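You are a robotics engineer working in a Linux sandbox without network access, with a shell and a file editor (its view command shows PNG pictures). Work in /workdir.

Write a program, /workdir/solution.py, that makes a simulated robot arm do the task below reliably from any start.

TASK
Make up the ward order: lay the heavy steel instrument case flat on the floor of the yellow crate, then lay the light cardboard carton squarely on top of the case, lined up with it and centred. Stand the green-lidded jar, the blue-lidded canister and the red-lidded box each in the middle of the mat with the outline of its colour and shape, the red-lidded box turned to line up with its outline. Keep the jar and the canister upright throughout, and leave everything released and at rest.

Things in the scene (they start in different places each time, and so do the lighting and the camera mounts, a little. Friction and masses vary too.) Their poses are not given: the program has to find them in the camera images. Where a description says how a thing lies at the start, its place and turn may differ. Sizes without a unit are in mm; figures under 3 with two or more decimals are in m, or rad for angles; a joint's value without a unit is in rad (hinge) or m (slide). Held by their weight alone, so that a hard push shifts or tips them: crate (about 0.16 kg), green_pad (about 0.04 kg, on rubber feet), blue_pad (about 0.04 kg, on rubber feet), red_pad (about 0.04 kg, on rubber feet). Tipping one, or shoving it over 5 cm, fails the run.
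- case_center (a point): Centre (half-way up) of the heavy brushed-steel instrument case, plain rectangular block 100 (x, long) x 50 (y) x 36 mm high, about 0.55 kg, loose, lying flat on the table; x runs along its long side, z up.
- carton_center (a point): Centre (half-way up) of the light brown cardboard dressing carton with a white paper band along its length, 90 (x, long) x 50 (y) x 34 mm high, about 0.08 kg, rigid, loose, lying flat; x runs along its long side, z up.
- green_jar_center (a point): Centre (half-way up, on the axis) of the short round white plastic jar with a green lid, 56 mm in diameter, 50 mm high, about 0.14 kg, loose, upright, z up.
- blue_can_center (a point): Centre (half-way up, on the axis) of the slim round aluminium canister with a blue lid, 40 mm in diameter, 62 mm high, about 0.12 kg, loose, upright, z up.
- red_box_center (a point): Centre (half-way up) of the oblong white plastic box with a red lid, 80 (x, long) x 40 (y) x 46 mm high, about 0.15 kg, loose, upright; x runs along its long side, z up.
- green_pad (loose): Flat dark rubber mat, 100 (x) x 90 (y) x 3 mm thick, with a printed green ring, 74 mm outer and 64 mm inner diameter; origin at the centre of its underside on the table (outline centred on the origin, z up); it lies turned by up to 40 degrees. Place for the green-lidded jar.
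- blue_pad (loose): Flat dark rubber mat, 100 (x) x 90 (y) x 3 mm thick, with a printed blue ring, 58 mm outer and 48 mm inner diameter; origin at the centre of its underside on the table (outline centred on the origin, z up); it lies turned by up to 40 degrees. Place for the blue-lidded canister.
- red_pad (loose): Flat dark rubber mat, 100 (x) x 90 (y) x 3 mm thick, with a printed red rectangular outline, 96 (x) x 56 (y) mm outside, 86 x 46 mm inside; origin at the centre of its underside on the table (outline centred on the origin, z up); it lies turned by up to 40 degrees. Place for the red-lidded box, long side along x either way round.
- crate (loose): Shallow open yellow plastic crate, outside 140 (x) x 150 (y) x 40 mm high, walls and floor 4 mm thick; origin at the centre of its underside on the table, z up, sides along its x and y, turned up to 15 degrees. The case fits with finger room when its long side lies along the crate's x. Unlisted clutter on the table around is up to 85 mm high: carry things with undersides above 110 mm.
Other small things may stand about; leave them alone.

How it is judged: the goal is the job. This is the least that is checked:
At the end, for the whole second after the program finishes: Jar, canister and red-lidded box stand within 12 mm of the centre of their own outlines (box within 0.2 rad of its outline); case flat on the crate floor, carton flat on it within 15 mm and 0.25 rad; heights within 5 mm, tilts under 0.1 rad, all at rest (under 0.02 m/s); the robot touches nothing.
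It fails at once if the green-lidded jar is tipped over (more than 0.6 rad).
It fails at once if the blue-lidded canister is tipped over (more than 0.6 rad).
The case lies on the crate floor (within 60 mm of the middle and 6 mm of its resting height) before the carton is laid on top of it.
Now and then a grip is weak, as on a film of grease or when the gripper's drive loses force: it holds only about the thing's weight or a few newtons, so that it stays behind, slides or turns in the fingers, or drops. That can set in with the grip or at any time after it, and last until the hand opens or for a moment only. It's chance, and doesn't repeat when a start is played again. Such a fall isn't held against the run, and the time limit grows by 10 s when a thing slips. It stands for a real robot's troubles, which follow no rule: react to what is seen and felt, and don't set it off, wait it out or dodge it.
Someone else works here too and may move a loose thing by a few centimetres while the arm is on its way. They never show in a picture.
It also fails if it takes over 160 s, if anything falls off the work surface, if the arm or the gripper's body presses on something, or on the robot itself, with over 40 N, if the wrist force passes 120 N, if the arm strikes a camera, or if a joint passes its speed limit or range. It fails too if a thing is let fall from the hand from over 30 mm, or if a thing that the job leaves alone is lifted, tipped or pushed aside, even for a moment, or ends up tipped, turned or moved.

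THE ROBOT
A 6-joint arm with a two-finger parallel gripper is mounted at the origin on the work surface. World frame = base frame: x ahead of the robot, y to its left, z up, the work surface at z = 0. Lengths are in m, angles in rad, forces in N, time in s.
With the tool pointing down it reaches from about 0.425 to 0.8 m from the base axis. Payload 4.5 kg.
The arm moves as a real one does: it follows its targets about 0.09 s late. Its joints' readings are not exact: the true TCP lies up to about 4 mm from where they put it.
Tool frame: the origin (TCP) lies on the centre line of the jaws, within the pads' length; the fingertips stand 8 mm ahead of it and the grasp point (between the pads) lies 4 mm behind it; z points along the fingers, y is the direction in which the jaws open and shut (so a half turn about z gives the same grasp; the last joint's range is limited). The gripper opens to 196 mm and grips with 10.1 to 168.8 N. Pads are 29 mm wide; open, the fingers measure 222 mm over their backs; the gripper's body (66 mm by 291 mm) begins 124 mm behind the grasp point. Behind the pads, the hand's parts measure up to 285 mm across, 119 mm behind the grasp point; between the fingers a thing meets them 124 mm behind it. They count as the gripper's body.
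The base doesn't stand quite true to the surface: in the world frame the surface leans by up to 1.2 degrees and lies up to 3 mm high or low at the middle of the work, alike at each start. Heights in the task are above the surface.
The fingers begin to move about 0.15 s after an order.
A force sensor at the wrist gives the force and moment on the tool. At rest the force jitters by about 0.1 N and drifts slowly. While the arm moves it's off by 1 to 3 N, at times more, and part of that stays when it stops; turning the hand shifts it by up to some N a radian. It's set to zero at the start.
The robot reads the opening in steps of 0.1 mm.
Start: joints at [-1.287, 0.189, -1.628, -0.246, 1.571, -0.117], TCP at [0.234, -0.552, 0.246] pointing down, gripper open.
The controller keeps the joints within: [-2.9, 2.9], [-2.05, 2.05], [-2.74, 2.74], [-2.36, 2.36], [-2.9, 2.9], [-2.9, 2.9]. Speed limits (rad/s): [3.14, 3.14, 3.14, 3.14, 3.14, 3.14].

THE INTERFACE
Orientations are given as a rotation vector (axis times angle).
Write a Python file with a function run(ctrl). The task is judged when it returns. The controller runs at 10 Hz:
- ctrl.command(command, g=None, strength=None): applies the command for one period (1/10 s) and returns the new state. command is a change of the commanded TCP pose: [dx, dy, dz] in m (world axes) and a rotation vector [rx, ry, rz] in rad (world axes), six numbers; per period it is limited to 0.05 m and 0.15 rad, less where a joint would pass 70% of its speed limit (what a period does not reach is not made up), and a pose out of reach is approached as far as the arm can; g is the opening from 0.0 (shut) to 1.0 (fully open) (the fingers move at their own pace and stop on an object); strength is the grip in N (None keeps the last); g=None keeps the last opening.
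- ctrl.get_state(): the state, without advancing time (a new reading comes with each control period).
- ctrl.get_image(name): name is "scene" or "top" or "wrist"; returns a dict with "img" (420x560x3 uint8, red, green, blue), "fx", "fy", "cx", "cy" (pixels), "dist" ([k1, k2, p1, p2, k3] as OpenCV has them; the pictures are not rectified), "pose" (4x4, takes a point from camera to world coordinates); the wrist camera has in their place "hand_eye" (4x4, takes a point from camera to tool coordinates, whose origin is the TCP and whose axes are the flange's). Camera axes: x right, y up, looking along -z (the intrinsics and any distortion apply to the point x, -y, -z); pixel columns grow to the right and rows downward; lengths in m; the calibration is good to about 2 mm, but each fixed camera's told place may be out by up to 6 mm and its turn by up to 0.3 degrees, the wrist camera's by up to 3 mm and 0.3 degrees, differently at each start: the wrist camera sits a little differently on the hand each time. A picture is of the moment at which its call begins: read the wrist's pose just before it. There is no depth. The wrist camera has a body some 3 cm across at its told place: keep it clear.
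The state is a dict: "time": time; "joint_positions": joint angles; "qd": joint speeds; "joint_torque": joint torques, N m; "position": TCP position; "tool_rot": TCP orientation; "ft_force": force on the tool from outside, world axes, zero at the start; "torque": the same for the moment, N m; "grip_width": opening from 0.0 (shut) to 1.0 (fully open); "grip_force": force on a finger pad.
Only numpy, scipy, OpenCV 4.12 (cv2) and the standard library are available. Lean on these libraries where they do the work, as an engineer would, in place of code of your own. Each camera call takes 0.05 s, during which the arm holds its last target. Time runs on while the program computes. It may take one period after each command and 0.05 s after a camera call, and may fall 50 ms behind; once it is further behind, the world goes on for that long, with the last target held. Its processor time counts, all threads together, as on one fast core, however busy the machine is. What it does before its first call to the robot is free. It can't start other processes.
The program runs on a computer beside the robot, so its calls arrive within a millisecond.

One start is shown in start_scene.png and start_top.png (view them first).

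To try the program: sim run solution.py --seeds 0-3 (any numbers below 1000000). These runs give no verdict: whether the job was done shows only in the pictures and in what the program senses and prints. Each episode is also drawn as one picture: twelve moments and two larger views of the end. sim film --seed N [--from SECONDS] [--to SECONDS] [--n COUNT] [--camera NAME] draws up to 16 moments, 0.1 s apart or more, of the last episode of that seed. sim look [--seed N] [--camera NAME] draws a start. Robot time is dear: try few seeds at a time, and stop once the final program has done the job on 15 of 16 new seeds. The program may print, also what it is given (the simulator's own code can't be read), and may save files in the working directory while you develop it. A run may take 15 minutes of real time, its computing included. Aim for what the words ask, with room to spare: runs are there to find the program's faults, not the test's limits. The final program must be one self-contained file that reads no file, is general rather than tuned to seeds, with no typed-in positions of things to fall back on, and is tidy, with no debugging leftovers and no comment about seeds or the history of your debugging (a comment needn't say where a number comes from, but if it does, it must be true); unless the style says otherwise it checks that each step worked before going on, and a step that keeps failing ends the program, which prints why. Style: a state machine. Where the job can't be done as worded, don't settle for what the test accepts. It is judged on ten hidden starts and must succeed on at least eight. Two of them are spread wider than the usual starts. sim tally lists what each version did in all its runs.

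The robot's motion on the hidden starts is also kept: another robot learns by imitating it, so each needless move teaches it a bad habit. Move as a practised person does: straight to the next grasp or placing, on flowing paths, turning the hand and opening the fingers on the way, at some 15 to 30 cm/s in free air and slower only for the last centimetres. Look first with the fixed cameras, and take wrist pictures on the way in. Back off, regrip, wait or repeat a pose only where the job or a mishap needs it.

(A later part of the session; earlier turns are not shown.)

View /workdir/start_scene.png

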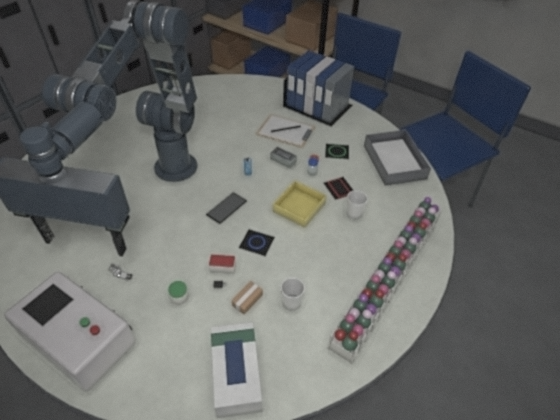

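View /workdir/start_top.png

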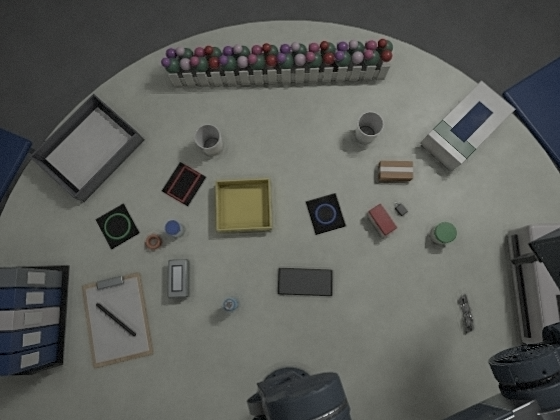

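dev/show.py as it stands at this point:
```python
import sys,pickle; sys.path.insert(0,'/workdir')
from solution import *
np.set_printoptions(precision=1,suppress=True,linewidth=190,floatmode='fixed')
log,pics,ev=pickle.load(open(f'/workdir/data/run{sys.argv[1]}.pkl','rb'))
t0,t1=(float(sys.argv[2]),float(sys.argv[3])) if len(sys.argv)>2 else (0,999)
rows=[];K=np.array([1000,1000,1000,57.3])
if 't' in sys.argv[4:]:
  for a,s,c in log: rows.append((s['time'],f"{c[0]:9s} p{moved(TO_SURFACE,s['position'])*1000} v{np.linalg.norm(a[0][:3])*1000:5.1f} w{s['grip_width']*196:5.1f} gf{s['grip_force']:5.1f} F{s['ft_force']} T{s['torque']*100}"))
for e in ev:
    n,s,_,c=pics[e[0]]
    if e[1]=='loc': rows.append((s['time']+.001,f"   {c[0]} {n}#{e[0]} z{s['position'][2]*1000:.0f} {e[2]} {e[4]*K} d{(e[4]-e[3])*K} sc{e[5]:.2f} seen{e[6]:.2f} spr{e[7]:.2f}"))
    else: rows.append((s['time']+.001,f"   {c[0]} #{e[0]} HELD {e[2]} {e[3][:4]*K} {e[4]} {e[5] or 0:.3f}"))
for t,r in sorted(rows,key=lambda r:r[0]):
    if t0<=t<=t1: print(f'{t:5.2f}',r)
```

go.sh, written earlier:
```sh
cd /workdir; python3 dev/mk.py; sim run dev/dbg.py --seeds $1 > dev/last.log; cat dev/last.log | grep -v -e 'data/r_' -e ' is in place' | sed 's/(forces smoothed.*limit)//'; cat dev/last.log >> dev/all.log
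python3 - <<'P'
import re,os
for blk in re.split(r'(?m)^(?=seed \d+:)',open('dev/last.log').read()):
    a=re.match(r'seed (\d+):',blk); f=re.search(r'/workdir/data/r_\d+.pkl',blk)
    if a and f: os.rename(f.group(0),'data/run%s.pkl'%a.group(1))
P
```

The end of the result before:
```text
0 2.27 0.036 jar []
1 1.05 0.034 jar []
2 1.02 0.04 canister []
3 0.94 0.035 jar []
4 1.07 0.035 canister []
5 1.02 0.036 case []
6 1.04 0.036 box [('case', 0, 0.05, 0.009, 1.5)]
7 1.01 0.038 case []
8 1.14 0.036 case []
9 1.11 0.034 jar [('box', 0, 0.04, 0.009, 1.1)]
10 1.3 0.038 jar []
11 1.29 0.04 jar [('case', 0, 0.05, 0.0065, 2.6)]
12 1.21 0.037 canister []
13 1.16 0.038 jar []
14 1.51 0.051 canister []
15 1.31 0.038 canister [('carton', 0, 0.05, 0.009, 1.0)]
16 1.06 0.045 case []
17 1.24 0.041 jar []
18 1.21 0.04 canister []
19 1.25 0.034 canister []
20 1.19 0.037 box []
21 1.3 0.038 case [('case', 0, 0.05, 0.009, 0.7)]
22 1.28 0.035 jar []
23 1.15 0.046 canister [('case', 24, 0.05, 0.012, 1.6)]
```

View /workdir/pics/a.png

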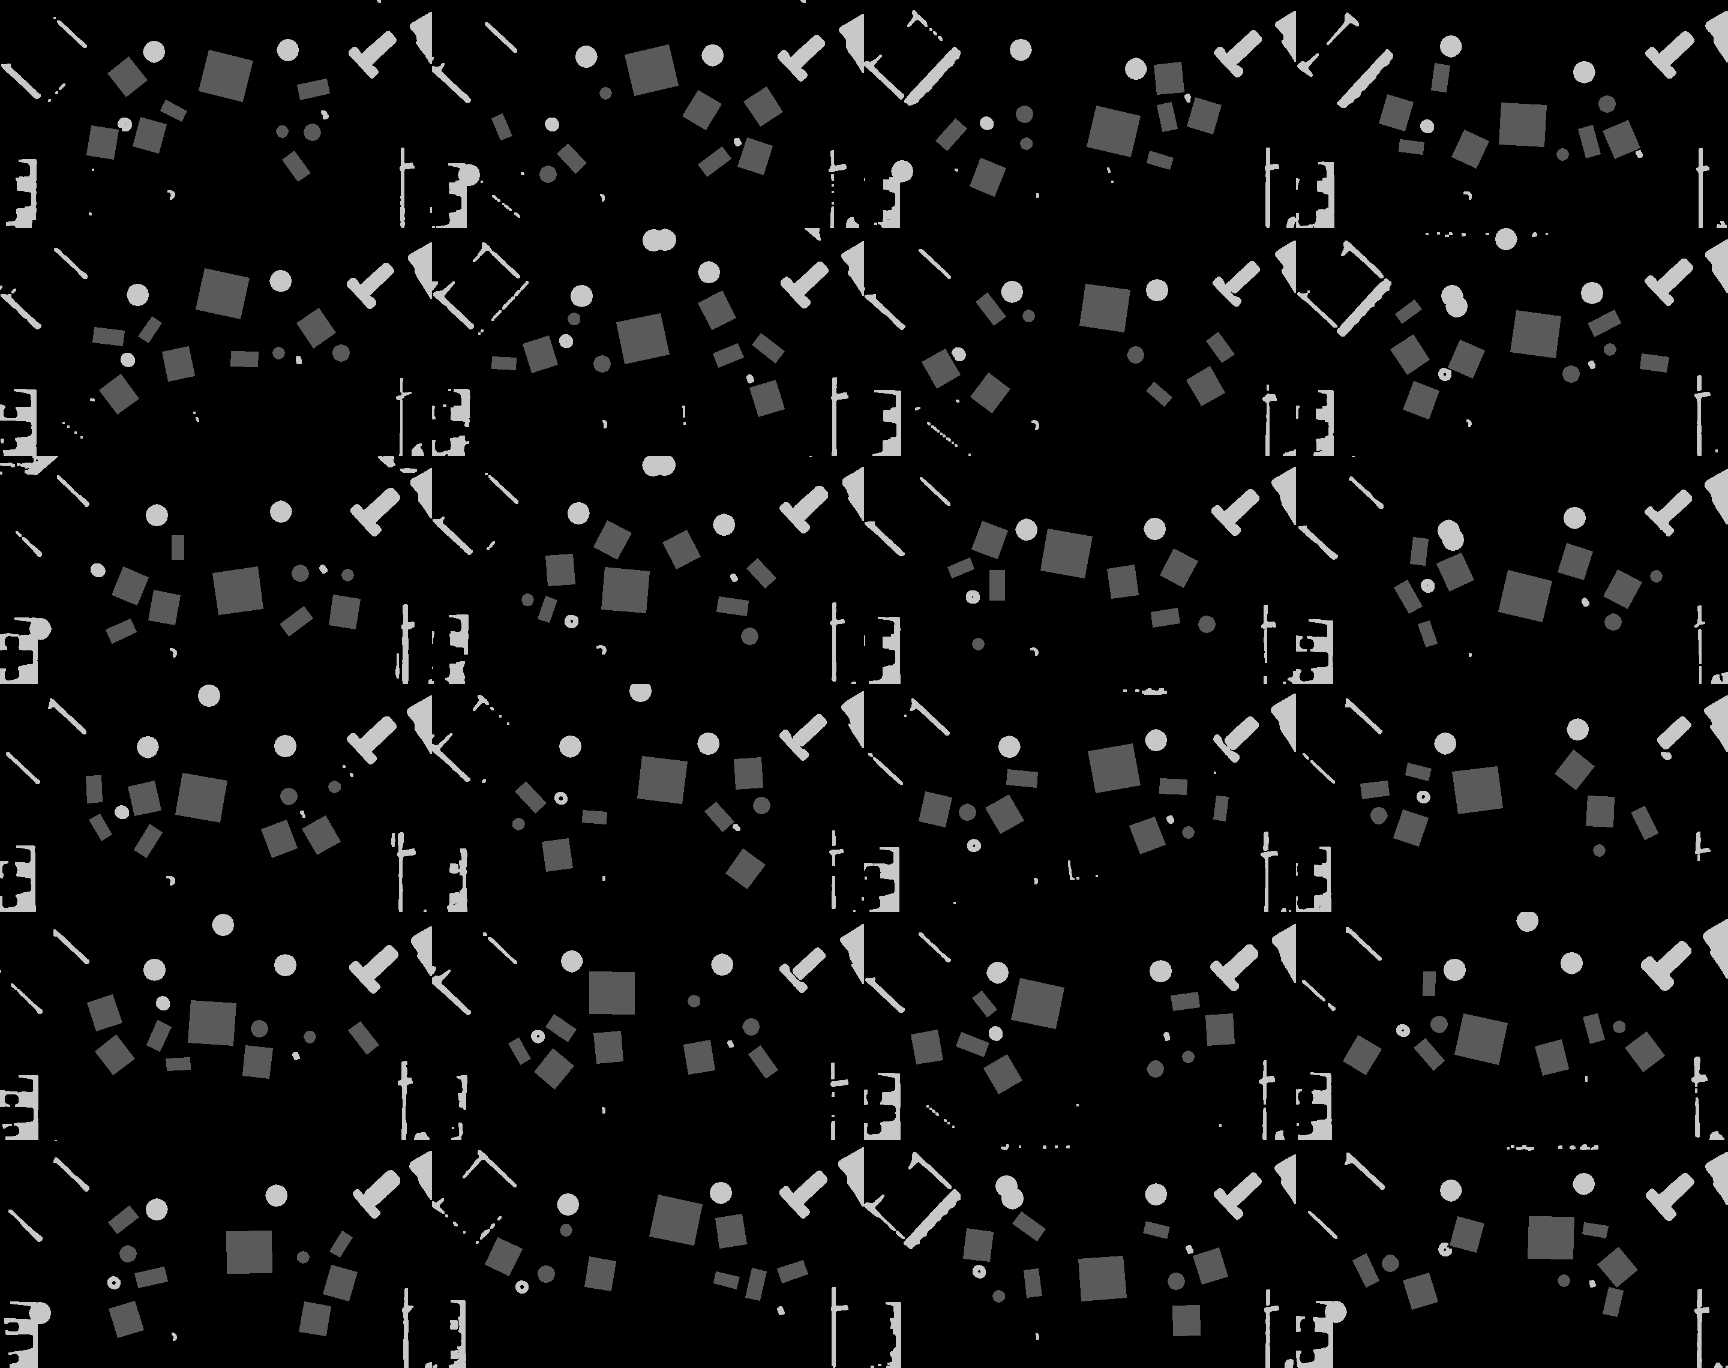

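```bash
cd /workdir; bash dev/go.sh 3-4; python3 dev/show.py 3 0 14 t
```

```text
seed 3: ran (36.03 s, 0.98 s of it while the program computed)
  peaks : {'wrist_N': 22.23, 'joint_speed': 0.44}; upsets: ['green_jar was moved 25 mm at 2.0 s']
  printed:
      2.3 s  things have moved near the jar
     34.7 s  the order is made up
seed 4: ran (39.53 s, 1.23 s of it while the program computed)
  peaks : {'wrist_N': 12.47, 'joint_speed': 0.44}
  printed:
     38.2 s  the order is made up
seed 3 drawn, picture: /workdir/pics/film_27_3.png
seed 4 drawn, picture: /workdir/pics/film_27_4.png
2 run
 1.18 approach  p[ 232.7 -553.2  239.2] v  3.2 w196.0 gf  0.0 F[-0.8 -1.0 -0.1] T[-5.8  6.8 -0.4]
 1.28 approach  p[ 236.6 -550.7  238.2] v  9.7 w191.2 gf  0.0 F[-0.7 -0.9 -0.1] T[-5.3  8.3 -0.0]
 1.38 approach  p[ 246.3 -543.7  234.7] v 19.3 w172.0 gf  0.0 F[-1.7 -1.6  0.9] T[-10.7  12.5  -1.3]
 1.48 approach  p[ 262.8 -532.0  229.2] v 25.8 w150.3 gf  0.0 F[-0.1 -1.2 -1.0] T[-7.8  6.5 -0.1]
 1.58 approach  p[ 283.7 -517.1  222.2] v 29.0 w128.2 gf  0.0 F[-1.6 -1.2  0.7] T[-3.5  2.6 -0.5]
 1.68 approach  p[ 306.3 -500.8  215.1] v 29.0 w106.0 gf  0.0 F[ 1.1 -0.0 -0.1] T[ 3.3 -1.6 -0.5]
 1.78 approach  p[ 329.3 -484.7  208.4] v 29.0 w 85.6 gf  0.0 F[ 0.2 -0.4 -0.5] T[ 1.4 -2.6 -0.5]
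 1.88 approach  p[ 352.1 -468.3  201.0] v 29.0 w 80.6 gf  0.0 F[-0.4 -1.3 -2.2] T[ 1.3 -0.4 -0.5]
 1.98 approach  p[ 374.9 -452.1  193.5] v 29.0 w 80.1 gf  0.0 F[ 0.7 -0.6 -0.3] T[ 0.3 -2.1  0.1]
 2.08 approach  p[ 397.6 -435.8  186.0] v 29.0 w 80.1 gf  0.0 F[-1.1  0.1  0.2] T[ 1.4 -2.0  0.2]
 2.18 approach  p[ 420.4 -419.6  178.5] v 29.0 w 80.1 gf  0.0 F[-0.1 -0.5 -0.8] T[-1.0 -4.0 -0.2]
 2.28 approach  p[ 442.8 -402.8  170.3] v 29.0 w 80.1 gf  0.0 F[ 0.7 -0.1 -0.4] T[ 1.4  0.0 -0.9]
 2.28    approach wrist#2 z175 jar [ 546.2 -294.8   -0.0    0.0] d[-16.1  22.9  -0.0  -0.0] sc1.00 seen0.42 spr0.38
 2.28    approach wrist#2 z175 case [ 434.8 -317.6   -0.0   22.2] d[ -1.9 -58.9   0.0   6.8] sc0.50 seen0.55 spr0.90
 2.43 approach  p[ 466.5 -385.4  162.2] v 28.8 w 80.1 gf  0.0 F[-2.7 -3.4  2.0] T[-28.1  26.9  -0.5]
 2.53 approach  p[ 486.5 -369.3  155.4] v 28.5 w 80.1 gf  0.0 F[-0.5 -1.3  0.6] T[-5.0 -2.7 -0.2]
 2.63 approach  p[ 505.9 -350.2  147.9] v 27.7 w 80.1 gf  0.0 F[ 1.5 -0.1 -2.5] T[ 1.2 -4.2 -0.9]
 2.63    approach wrist#3 z152 jar [ 547.7 -294.0   -0.0   -0.0] d[ 1.5  0.9 -0.0 -0.0] sc0.99 seen0.50 spr0.32
 2.78 approach  p[ 523.9 -329.5  139.8] v 25.0 w 80.1 gf  0.0 F[-1.2 -3.9  1.5] T[-28.0  12.2  -0.1]
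 2.88 approach  p[ 535.3 -313.9  129.6] v 21.3 w 80.1 gf  0.0 F[ 0.4 -0.3  0.2] T[ 7.3 -9.5 -0.6]
 2.98 approach  p[ 543.2 -302.0  114.3] v 20.4 w 80.1 gf  0.0 F[0.9 0.8 0.3] T[ 14.1 -11.2  -0.1]
 2.98    approach wrist#4 z118 jar [ 545.7 -295.4   -0.0   -0.0] d[-2.1 -1.4 -0.0  0.0] sc0.80 seen1.00 spr0.27
 3.13 approach  p[ 547.2 -295.9   93.8] v 21.1 w 80.1 gf  0.0 F[-0.1 -0.5  3.0] T[-2.0 -6.7  0.6]
 3.23 approach  p[ 548.1 -295.0   74.7] v 19.9 w 80.1 gf  0.0 F[ 0.2 -0.7 -0.4] T[ 5.2 -4.0 -0.6]
 3.33 approach  p[ 547.4 -294.4   55.3] v 15.6 w 80.1 gf  0.0 F[ 0.3 -1.0 -1.6] T[ 5.3 -1.1  0.5]
 3.43 approach  p[ 546.7 -294.5   40.8] v 10.3 w 80.1 gf  0.0 F[-1.3 -0.1 -1.0] T[ 1.5  0.1 -0.5]
 3.53 approach  p[ 546.2 -294.8   31.6] v  5.4 w 80.1 gf  0.0 F[-0.4  0.2 -1.4] T[ 2.5  0.7 -0.5]
 3.63 approach  p[ 546.0 -295.2   26.9] v  2.1 w 80.1 gf  0.0 F[-0.1 -0.4 -1.6] T[ 2.1 -0.4 -0.7]
 3.73 grip      p[ 546.0 -295.4   25.1] v  0.5 w 80.1 gf  0.0 F[-0.4 -0.3 -0.7] T[ 1.9 -1.4 -0.7]
 3.83 grip      p[ 546.0 -295.6   24.7] v  0.0 w 75.2 gf  0.0 F[-0.3 -0.1 -0.6] T[ 0.2 -1.5 -0.1]
 3.93 grip      p[ 545.9 -295.7   24.5] v  0.0 w 56.0 gf  0.6 F[-0.6 -0.5 -0.6] T[ 0.4 -9.1 -0.6]
 4.03 grip      p[ 545.9 -295.7   24.5] v  0.0 w 55.0 gf 20.0 F[-0.8  0.5  1.2] T[13.4 19.9 -1.5]
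 4.13 grip      p[ 545.9 -295.7   24.6] v  0.0 w 55.0 gf 20.0 F[-1.0  0.7  2.3] T[16.9 25.5 -1.7]
 4.13    grip #5 HELD jar [ -0.4  -0.1 -24.6  67.0] False 0.000
 4.28 carry     p[ 545.8 -295.6   24.6] v  2.6 w 55.0 gf 20.0 F[ 0.4 -0.4 -0.5] T[-10.3 -14.0  -0.1]
 4.38 carry     p[ 544.3 -294.5   26.6] v  7.7 w 55.0 gf 20.0 F[-1.2 -0.3 -4.0] T[ 5.7  5.1 -0.7]
 4.48 carry     p[ 544.4 -294.7   36.5] v 15.3 w 55.0 gf 20.0 F[-0.2  0.4 -3.2] T[ 0.5 -2.7  0.0]
 4.48    carry #6 HELD jar [ -0.4  -0.1 -24.6  67.0] False 0.000
 4.48    carry wrist#6 z40 green mat [ 438.2 -362.5    0.0   22.4] d[-5.7  3.6  0.0 -1.0] sc0.98 seen1.00 spr0.17
 4.63 carry     p[ 544.8 -295.2   54.5] v 20.4 w 55.0 gf 20.0 F[-1.2  0.8 -5.5] T[ 5.1  2.2 -0.6]
 4.73 carry     p[ 544.6 -295.3   74.1] v 23.0 w 55.0 gf 20.0 F[ 0.4  0.2 -3.5] T[ 0.1 -4.5  0.8]
 4.83 carry     p[ 544.9 -295.9   97.3] v 21.4 w 55.0 gf 20.0 F[ 0.3  1.3 -2.6] T[  4.2 -11.3   0.1]
 4.83    carry #7 HELD jar [ -0.4  -0.1 -24.6  67.0] False 0.000
 4.83    carry wrist#7 z101 green mat [ 438.3 -362.5    0.0   22.4] d[ 0.1  0.1  0.0 -0.0] sc1.00 seen1.00 spr0.17
 4.98 carry     p[ 542.1 -297.5  119.1] v 18.5 w 55.0 gf 20.0 F[ 0.3  0.8 -5.1] T[ 10.0 -10.0  -0.3]
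 5.08 carry     p[ 534.1 -302.2  132.8] v 18.6 w 55.0 gf 20.0 F[ 1.1  0.4 -1.8] T[18.2 -6.3  0.2]
 5.18 carry     p[ 520.5 -312.2  142.9] v 23.2 w 55.0 gf 20.0 F[ 1.2 -0.4 -0.1] T[  6.7 -21.2   0.4]
 5.18    carry #8 HELD jar [ -0.4  -0.1 -24.6  67.0] False 0.000
 5.18    carry wrist#8 z147 green mat [ 438.7 -362.6    0.0   22.4] d[ 0.3 -0.1  0.0 -0.0] sc1.00 seen0.97 spr0.17
 5.33 carry     p[ 498.8 -325.0  146.0] v 26.5 w 55.0 gf 20.0 F[ 3.4  2.3 -1.9] T[ 29.3 -37.9  -0.8]
 5.43 carry     p[ 478.3 -337.7  144.9] v 24.1 w 55.0 gf 20.0 F[ 0.4  0.0 -0.3] T[-2.5 -2.7  0.3]
 5.53 carry     p[ 459.8 -349.8  140.3] v 19.3 w 55.0 gf 20.0 F[-0.9 -0.7 -0.8] T[-10.4   8.6  -0.1]
 5.53    carry #9 HELD jar [ -0.4  -0.1 -24.6  67.0] False 0.000
 5.53    carry wrist#9 z145 green mat [ 439.5 -363.0    0.0   22.3] d[ 0.8 -0.5  0.0 -0.0] sc1.00 seen0.61 spr0.23
 5.68 carry     p[ 446.4 -358.9  130.0] v 18.2 w 55.0 gf 20.0 F[ 0.5 -0.2  2.3] T[ -0.4 -14.1   0.4]
 5.78 carry     p[ 441.8 -362.5  114.1] v 21.0 w 55.0 gf 20.0 F[-0.4 -1.5 -0.7] T[-6.3  5.3  0.2]
 5.88 carry     p[ 439.8 -363.5   92.8] v 21.6 w 55.0 gf 20.0 F[-1.6  1.0 -1.9] T[-2.1  3.8 -0.1]
 5.88    carry #10 HELD jar [ -0.4  -0.1 -24.6  67.0] False 0.000
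 5.88    carry wrist#10 z98 green mat [ 439.8 -363.0    0.0   22.2] d[ 0.2  0.0  0.0 -0.1] sc1.00 seen0.44 spr0.27
 6.03 carry     p[ 439.7 -363.4   70.5] v 18.7 w 55.0 gf 20.0 F[-0.3 -0.5  1.0] T[-2.9 -4.9  0.1]
 6.13 carry     p[ 440.1 -363.6   54.8] v 13.3 w 55.0 gf 20.0 F[-0.0 -0.8 -2.8] T[ 3.7 -0.4 -0.3]
 6.23 set_down  p[ 439.8 -363.2   42.2] v  8.2 w 55.0 gf 20.0 F[-1.2 -0.3 -2.8] T[ 2.5  1.5 -1.3]
 6.33 set_down  p[ 439.9 -363.2   35.0] v  3.5 w 55.0 gf 20.0 F[-0.4  0.1 -3.3] T[ 2.0 -1.2 -0.6]
 6.43 set_down  p[ 440.1 -363.5   31.9] v  1.5 w 55.0 gf 20.0 F[ 0.0 -0.3 -2.3] T[ 0.7 -1.3 -0.1]
 6.53 set_down  p[ 440.2 -363.6   30.6] v  0.7 w 55.0 gf 20.0 F[-0.4 -0.0 -1.5] T[ 0.9 -1.0 -0.1]
 6.63 set_down  p[ 440.2 -363.6   29.8] v  0.9 w 55.0 gf 20.0 F[ 0.3  0.4 -1.3] T[ 1.4 -2.6 -0.3]
 6.73 set_down  p[ 440.2 -363.6   28.7] v  1.0 w 55.0 gf 20.0 F[ 0.1  0.2 -1.3] T[ 2.3 -1.9  0.5]
 6.83 set_down  p[ 440.4 -363.9   28.1] v  1.0 w 55.0 gf 20.0 F[-3.6  3.3  8.8] T[88.6 99.5 -1.9]
 6.93 release   p[ 440.6 -364.1   28.1] v  1.8 w 55.0 gf 20.0 F[-2.3  2.5  8.6] T[69.5 78.6 -0.5]
 7.03 release   p[ 440.1 -363.6   27.9] v  0.0 w 59.8 gf  0.0 F[-0.3 -0.4 -0.4] T[ 2.8 -0.9  0.1]
 7.13 release   p[ 439.6 -362.9   28.1] v  2.6 w 66.1 gf  0.0 F[ 0.0 -0.3 -1.6] T[2.0 0.3 0.3]
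 7.23 release   p[ 439.4 -362.8   32.0] v  7.7 w 66.9 gf  0.0 F[ 0.5 -0.4 -2.0] T[ 2.3 -1.7  0.4]
 7.33 release   p[ 439.4 -363.0   41.9] v 15.3 w 67.0 gf  0.0 F[-1.1 -0.6 -1.6] T[ 1.6 -1.6 -0.6]
 7.43 release   p[ 439.5 -363.3   58.5] v 20.4 w 67.0 gf  0.0 F[ 0.3 -0.2 -2.4] T[ 1.2 -2.8 -0.4]
 7.53 release   p[ 439.6 -363.8   79.2] v 21.5 w 67.0 gf  0.0 F[ 1.9 -0.8 -1.0] T[-1.9 -4.3  0.7]
 7.53    release wrist#11 z84 jar [ 440.0 -363.0    3.0    0.0] d[-0.1  0.5 -0.0  0.0] sc0.94 seen0.95 spr0.25
 7.53    release wrist#11 z84 green mat [ 440.3 -363.4    0.0   22.0] d[ 0.5 -0.4  0.0 -0.2] sc1.00 seen0.26 spr0.35
 7.68 approach  p[ 439.6 -363.8  101.3] v 17.5 w 67.0 gf  0.0 F[-1.0 -0.5 -2.8] T[1.4 0.1 0.3]
 7.78 approach  p[ 439.5 -362.2  115.6] v 11.3 w 67.0 gf  0.0 F[-0.7 -1.6  0.9] T[-3.3 -3.6 -0.6]
 7.78    approach wrist#12 z120 case [ 436.6 -315.3   -0.0   21.4] d[ -0.1 -56.6   0.0   6.0] sc0.41 seen0.64 spr1.46
 7.93 approach  p[ 439.7 -358.3  126.3] v  7.9 w 72.9 gf  0.0 F[-0.6 -0.7 -0.1] T[-8.1 -2.5 -1.4]
 8.03 approach  p[ 439.7 -351.9  129.8] v  8.5 w 73.9 gf  0.0 F[-0.1 -1.4  0.5] T[-4.4 -3.9 -0.6]
 8.03    approach wrist#13 z135 case [ 427.5 -317.9   -0.0   22.4] d[ -9.2 -59.3   0.0   7.0] sc0.37 seen0.88 spr0.62
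 8.18 approach  p[ 439.2 -342.4  130.5] v  9.5 w 74.0 gf  0.0 F[-0.4 -2.3 -0.6] T[-10.5  -1.3  -2.9]
 8.28 approach  p[ 438.7 -333.4  130.3] v  9.5 w 74.0 gf  0.0 F[-0.7  0.1  0.2] T[ 0.8 -1.6 -0.8]
 8.28    approach wrist#14 z135 case [ 422.6 -258.3   -0.0   14.5] d[-14.1   0.4  -0.0  -0.9] sc0.87 seen0.24 spr1000.00
 8.43 approach  p[ 438.5 -323.3  130.3] v  9.5 w 74.0 gf  0.0 F[ 0.1 -2.0  0.4] T[-11.7  -1.9  -2.7]
 8.53 approach  p[ 438.2 -314.4  130.3] v  9.5 w 74.0 gf  0.0 F[-0.0 -0.9 -0.6] T[-0.1 -1.9 -0.3]
 8.53    approach wrist#15 z135 case [ 432.8 -255.9   -0.0   14.9] d[-3.9  2.7 -0.0 -0.5] sc0.90 seen0.59 spr0.26
 8.53    approach wrist#15 z135 canister [ 413.8 -230.2   -0.0    0.0] d[ 20.0 -60.0   0.0   0.0] sc0.00 seen0.12 sprinf
 8.68 approach  p[ 437.9 -304.3  130.3] v  9.6 w 74.0 gf  0.0 F[ 0.2 -1.5  0.3] T[-11.3  -2.4  -2.0]
 8.78 approach  p[ 437.3 -294.9  130.3] v 11.0 w 74.0 gf  0.0 F[-1.0 -0.5 -0.6] T[-4.0 -3.0 -1.2]
 8.88 approach  p[ 436.4 -284.0  129.6] v 11.7 w 74.0 gf  0.0 F[ 0.0 -1.4 -0.2] T[-0.9 -3.5  0.2]
 8.88    approach wrist#16 z134 case [ 432.4 -256.6   -0.0   14.9] d[-0.4 -0.7 -0.0 -0.0] sc0.90 seen0.99 spr0.21
 9.03 approach  p[ 435.3 -272.3  125.8] v 13.0 w 74.0 gf  0.0 F[ 0.9 -0.4  0.8] T[-14.0  -6.7  -2.3]
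 9.13 approach  p[ 434.4 -264.3  117.1] v 16.4 w 74.0 gf  0.0 F[-0.2  0.3  0.5] T[ 6.8 -2.9  0.7]
 9.23 approach  p[ 433.7 -259.6  101.0] v 20.6 w 74.0 gf  0.0 F[-0.1  0.8  0.4] T[ 6.7 -2.8  0.9]
 9.23    approach wrist#17 z105 case [ 432.2 -257.1   -0.0   14.8] d[-0.3 -0.5 -0.0 -0.1] sc0.90 seen1.00 spr0.20
 9.38 approach  p[ 433.1 -257.6   79.0] v 21.6 w 74.0 gf  0.0 F[-0.8 -0.6  2.5] T[-1.8 -5.5 -0.5]
 9.48 approach  p[ 433.4 -257.6   59.8] v 18.7 w 74.0 gf  0.0 F[-0.3 -0.9  0.2] T[ 4.1 -2.3 -1.0]
 9.58 approach  p[ 432.8 -257.1   42.1] v 13.2 w 74.0 gf  0.0 F[-1.1 -0.4 -0.7] T[ 2.9  1.9 -1.1]
 9.68 approach  p[ 432.6 -257.2   29.9] v  8.1 w 74.0 gf  0.0 F[-0.7 -0.5 -0.9] T[ 1.6  0.8 -0.2]
 9.78 approach  p[ 432.6 -257.2   22.9] v  3.3 w 74.0 gf  0.0 F[-0.8  0.0 -1.2] T[ 2.5 -0.8  0.3]
 9.88 grip      p[ 432.6 -257.3   19.8] v  1.1 w 74.0 gf  0.0 F[-0.3 -0.4 -0.6] T[ 1.9 -1.3  0.6]
 9.98 grip      p[ 432.6 -257.4   18.8] v  0.0 w 69.2 gf  0.0 F[-0.5 -0.5 -0.6] T[ 0.4 -2.4  0.2]
10.08 grip      p[ 432.5 -257.3   18.6] v  0.0 w 50.0 gf  0.1 F[-0.5 -0.2 -0.4] T[-0.2 -2.3  0.5]
10.18 grip      p[ 432.5 -257.3   18.6] v  0.0 w 49.7 gf 45.0 F[-2.3  1.4  4.1] T[42.2 51.9 -0.0]
10.18    grip #18 HELD case [  0.6   0.1 -18.6   0.2] True 0.979
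10.33 carry     p[ 432.2 -257.1   18.6] v  2.6 w 49.7 gf 45.0 F[ 0.5 -1.4 -2.9] T[-27.9 -35.1   0.7]
10.43 carry     p[ 430.4 -255.8   20.6] v  7.7 w 49.7 gf 45.0 F[-2.5  0.4 -9.4] T[10.7 12.6 -0.7]
10.53 carry     p[ 430.4 -255.9   30.3] v 15.3 w 49.7 gf 45.0 F[-0.5  0.1 -8.2] T[-0.6 -2.9  0.1]
10.63 carry     p[ 430.7 -256.3   46.8] v 20.4 w 49.7 gf 45.0 F[-1.1 -0.8 -9.0] T[-2.3 -3.1 -0.2]
10.73 carry     p[ 430.9 -256.7   67.8] v 23.0 w 49.7 gf 45.0 F[ 0.7 -0.1 -8.4] T[-3.9 -5.3  0.7]
10.73    carry #19 HELD case [  0.7  -0.0 -17.9  -0.1] True 0.979
10.73    carry wrist#19 z72 crate [491.5 -35.4  -0.0  -4.1] d[-1.4  1.1 -0.0 -1.0] sc1.00 seen0.28 spr0.71
10.88 carry     p[ 431.2 -256.5   92.0] v 21.3 w 49.7 gf 45.0 F[ -1.0  -0.3 -10.7] T[-4.9  3.5 -0.4]
10.98 carry     p[ 432.0 -252.9  110.3] v 18.4 w 49.7 gf 45.0 F[-0.1 -2.1 -6.2] T[-19.0  -2.9  -0.2]
11.08 carry     p[ 435.1 -244.2  126.1] v 18.7 w 49.7 gf 45.0 F[-0.4 -1.4 -5.6] T[-28.1  -4.6   0.4]
11.18 carry     p[ 439.7 -227.3  134.8] v 23.4 w 49.7 gf 45.0 F[-1.0  0.2 -6.4] T[-13.8  15.9  -0.2]
11.18    carry #20 HELD case [  0.8  -0.1 -17.8  -0.1] True 0.979
11.18    carry wrist#20 z139 crate [491.4 -35.5   0.0  -4.1] d[-1.5  1.0  0.0 -1.0] sc1.00 seen0.58 spr0.25
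11.33 carry     p[ 446.6 -203.4  139.0] v 27.1 w 49.7 gf 45.0 F[-2.3 -4.9 -6.0] T[-71.5  16.3   0.9]
11.43 carry     p[ 453.1 -178.7  139.3] v 28.0 w 49.7 gf 45.0 F[-0.6 -0.6 -6.0] T[-8.7 -0.1 -0.2]
11.53 carry     p[ 460.4 -151.6  139.2] v 28.0 w 49.7 gf 45.0 F[-1.2  0.4 -6.2] T[-1.0 -3.9  0.1]
11.53    carry #21 HELD case [  0.5   0.0 -18.8  -0.2] True 0.979
11.53    carry wrist#21 z143 crate [490.9 -35.2   0.0  -3.9] d[-0.5  0.3  0.0  0.3] sc0.88 seen0.78 spr0.25
11.68 carry     p[ 467.8 -122.2  139.2] v 29.5 w 49.7 gf 45.0 F[-1.4 -5.3 -6.7] T[-78.2  16.1   0.5]
11.78 carry     p[474.2 -95.8 138.5] v 28.1 w 49.7 gf 45.0 F[-1.7 -0.4 -6.9] T[ 0.8 -0.3 -0.1]
11.88 carry     p[481.2 -70.0 135.4] v 24.4 w 49.7 gf 45.0 F[ 2.0  0.9 -4.5] T[ 15.1 -12.7  -0.2]
11.88    carry #22 HELD case [  0.4   0.1 -19.1  -0.1] True 0.979
11.88    carry wrist#22 z138 crate [489.8 -35.6   0.0  -4.1] d[-1.1 -0.4  0.0 -0.2] sc1.00 seen0.64 spr0.25
12.03 carry     p[487.0 -48.6 126.1] v 19.5 w 49.7 gf 45.0 F[ 0.1 -1.7 -3.6] T[-20.7  -5.6  -0.6]
12.13 carry     p[489.5 -39.9 110.6] v 20.8 w 49.7 gf 45.0 F[ 1.3  1.4 -4.3] T[ 19.0 -10.2   0.0]
12.23 carry     p[489.8 -36.3  89.7] v 21.7 w 49.7 gf 45.0 F[-0.2  0.1 -5.6] T[14.2 -5.6  0.1]
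12.23    carry #23 HELD case [ -0.2   0.2 -22.2  -0.3] True 0.979
12.23    carry wrist#23 z93 crate [488.7 -35.9   0.0  -3.8] d[-1.0 -0.4  0.0  0.2] sc1.00 seen0.59 spr0.25
12.38 carry     p[489.0 -35.9  67.2] v 18.8 w 49.7 gf 45.0 F[-0.1  0.4 -3.5] T[-1.2 -9.7 -0.2]
12.48 set_down  p[489.0 -35.8  51.5] v 13.3 w 49.7 gf 45.0 F[-0.3 -0.2 -7.7] T[ 2.1  2.3 -0.5]
12.58 set_down  p[488.2 -35.8  39.1] v  7.8 w 49.7 gf 45.0 F[-0.6  0.2 -8.6] T[1.3 4.0 0.3]
12.68 set_down  p[488.1 -35.9  32.4] v  3.2 w 49.7 gf 45.0 F[-0.7 -0.0 -7.6] T[ 0.5  3.3 -1.3]
12.78 set_down  p[488.6 -36.1  29.9] v  1.2 w 49.7 gf 45.0 F[-0.8 -0.3 -6.8] T[ 0.4 -1.1 -0.0]
12.88 set_down  p[489.0 -36.2  29.0] v  0.7 w 49.7 gf 45.0 F[-0.6 -0.0 -6.6] T[-0.2 -1.0 -0.1]
12.98 set_down  p[489.1 -36.3  28.3] v  0.9 w 49.7 gf 45.0 F[-0.4 -0.1 -6.4] T[ 0.1 -1.6 -0.4]
13.08 set_down  p[489.1 -36.2  27.3] v  1.0 w 49.7 gf 45.0 F[-0.7 -0.1 -6.5] T[ 0.9 -0.7  0.5]
13.18 set_down  p[489.0 -36.2  26.2] v  1.0 w 49.7 gf 45.0 F[-0.6 -0.1 -6.5] T[ 0.1 -0.3 -0.2]
13.28 set_down  p[489.0 -36.2  25.2] v  1.0 w 49.7 gf 45.0 F[-0.7 -0.6 -6.4] T[ 0.6 -0.0 -0.3]
13.38 set_down  p[489.0 -36.3  24.2] v  1.0 w 49.7 gf 45.0 F[-0.3 -0.3 -6.5] T[ 0.1 -1.3  0.4]
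13.48 set_down  p[489.0 -36.3  23.1] v  1.0 w 49.7 gf 45.0 F[-0.2 -0.2 -6.4] T[ 0.1 -1.0 -0.0]
13.58 set_down  p[489.1 -36.4  22.3] v  1.0 w 49.7 gf 45.0 F[-3.0  0.9  0.4] T[ 2.9 45.1 -2.5]
13.68 release   p[489.6 -36.5  22.3] v  1.3 w 49.7 gf 45.0 F[-0.6  0.3 -0.7] T[-4.1  9.3 -0.9]
13.78 release   p[489.1 -36.4  22.3] v  0.0 w 54.5 gf  0.0 F[-0.7 -0.3 -0.3] T[ 0.4  0.6 -0.0]
13.88 release   p[488.6 -36.3  22.8] v  2.6 w 60.8 gf  0.0 F[-0.7 -0.2 -1.1] T[ 1.5 -0.2  0.1]
13.98 release   p[488.4 -36.3  26.8] v  7.7 w 61.6 gf  0.0 F[-1.2  0.2 -1.6] T[1.4 0.1 0.2]
```

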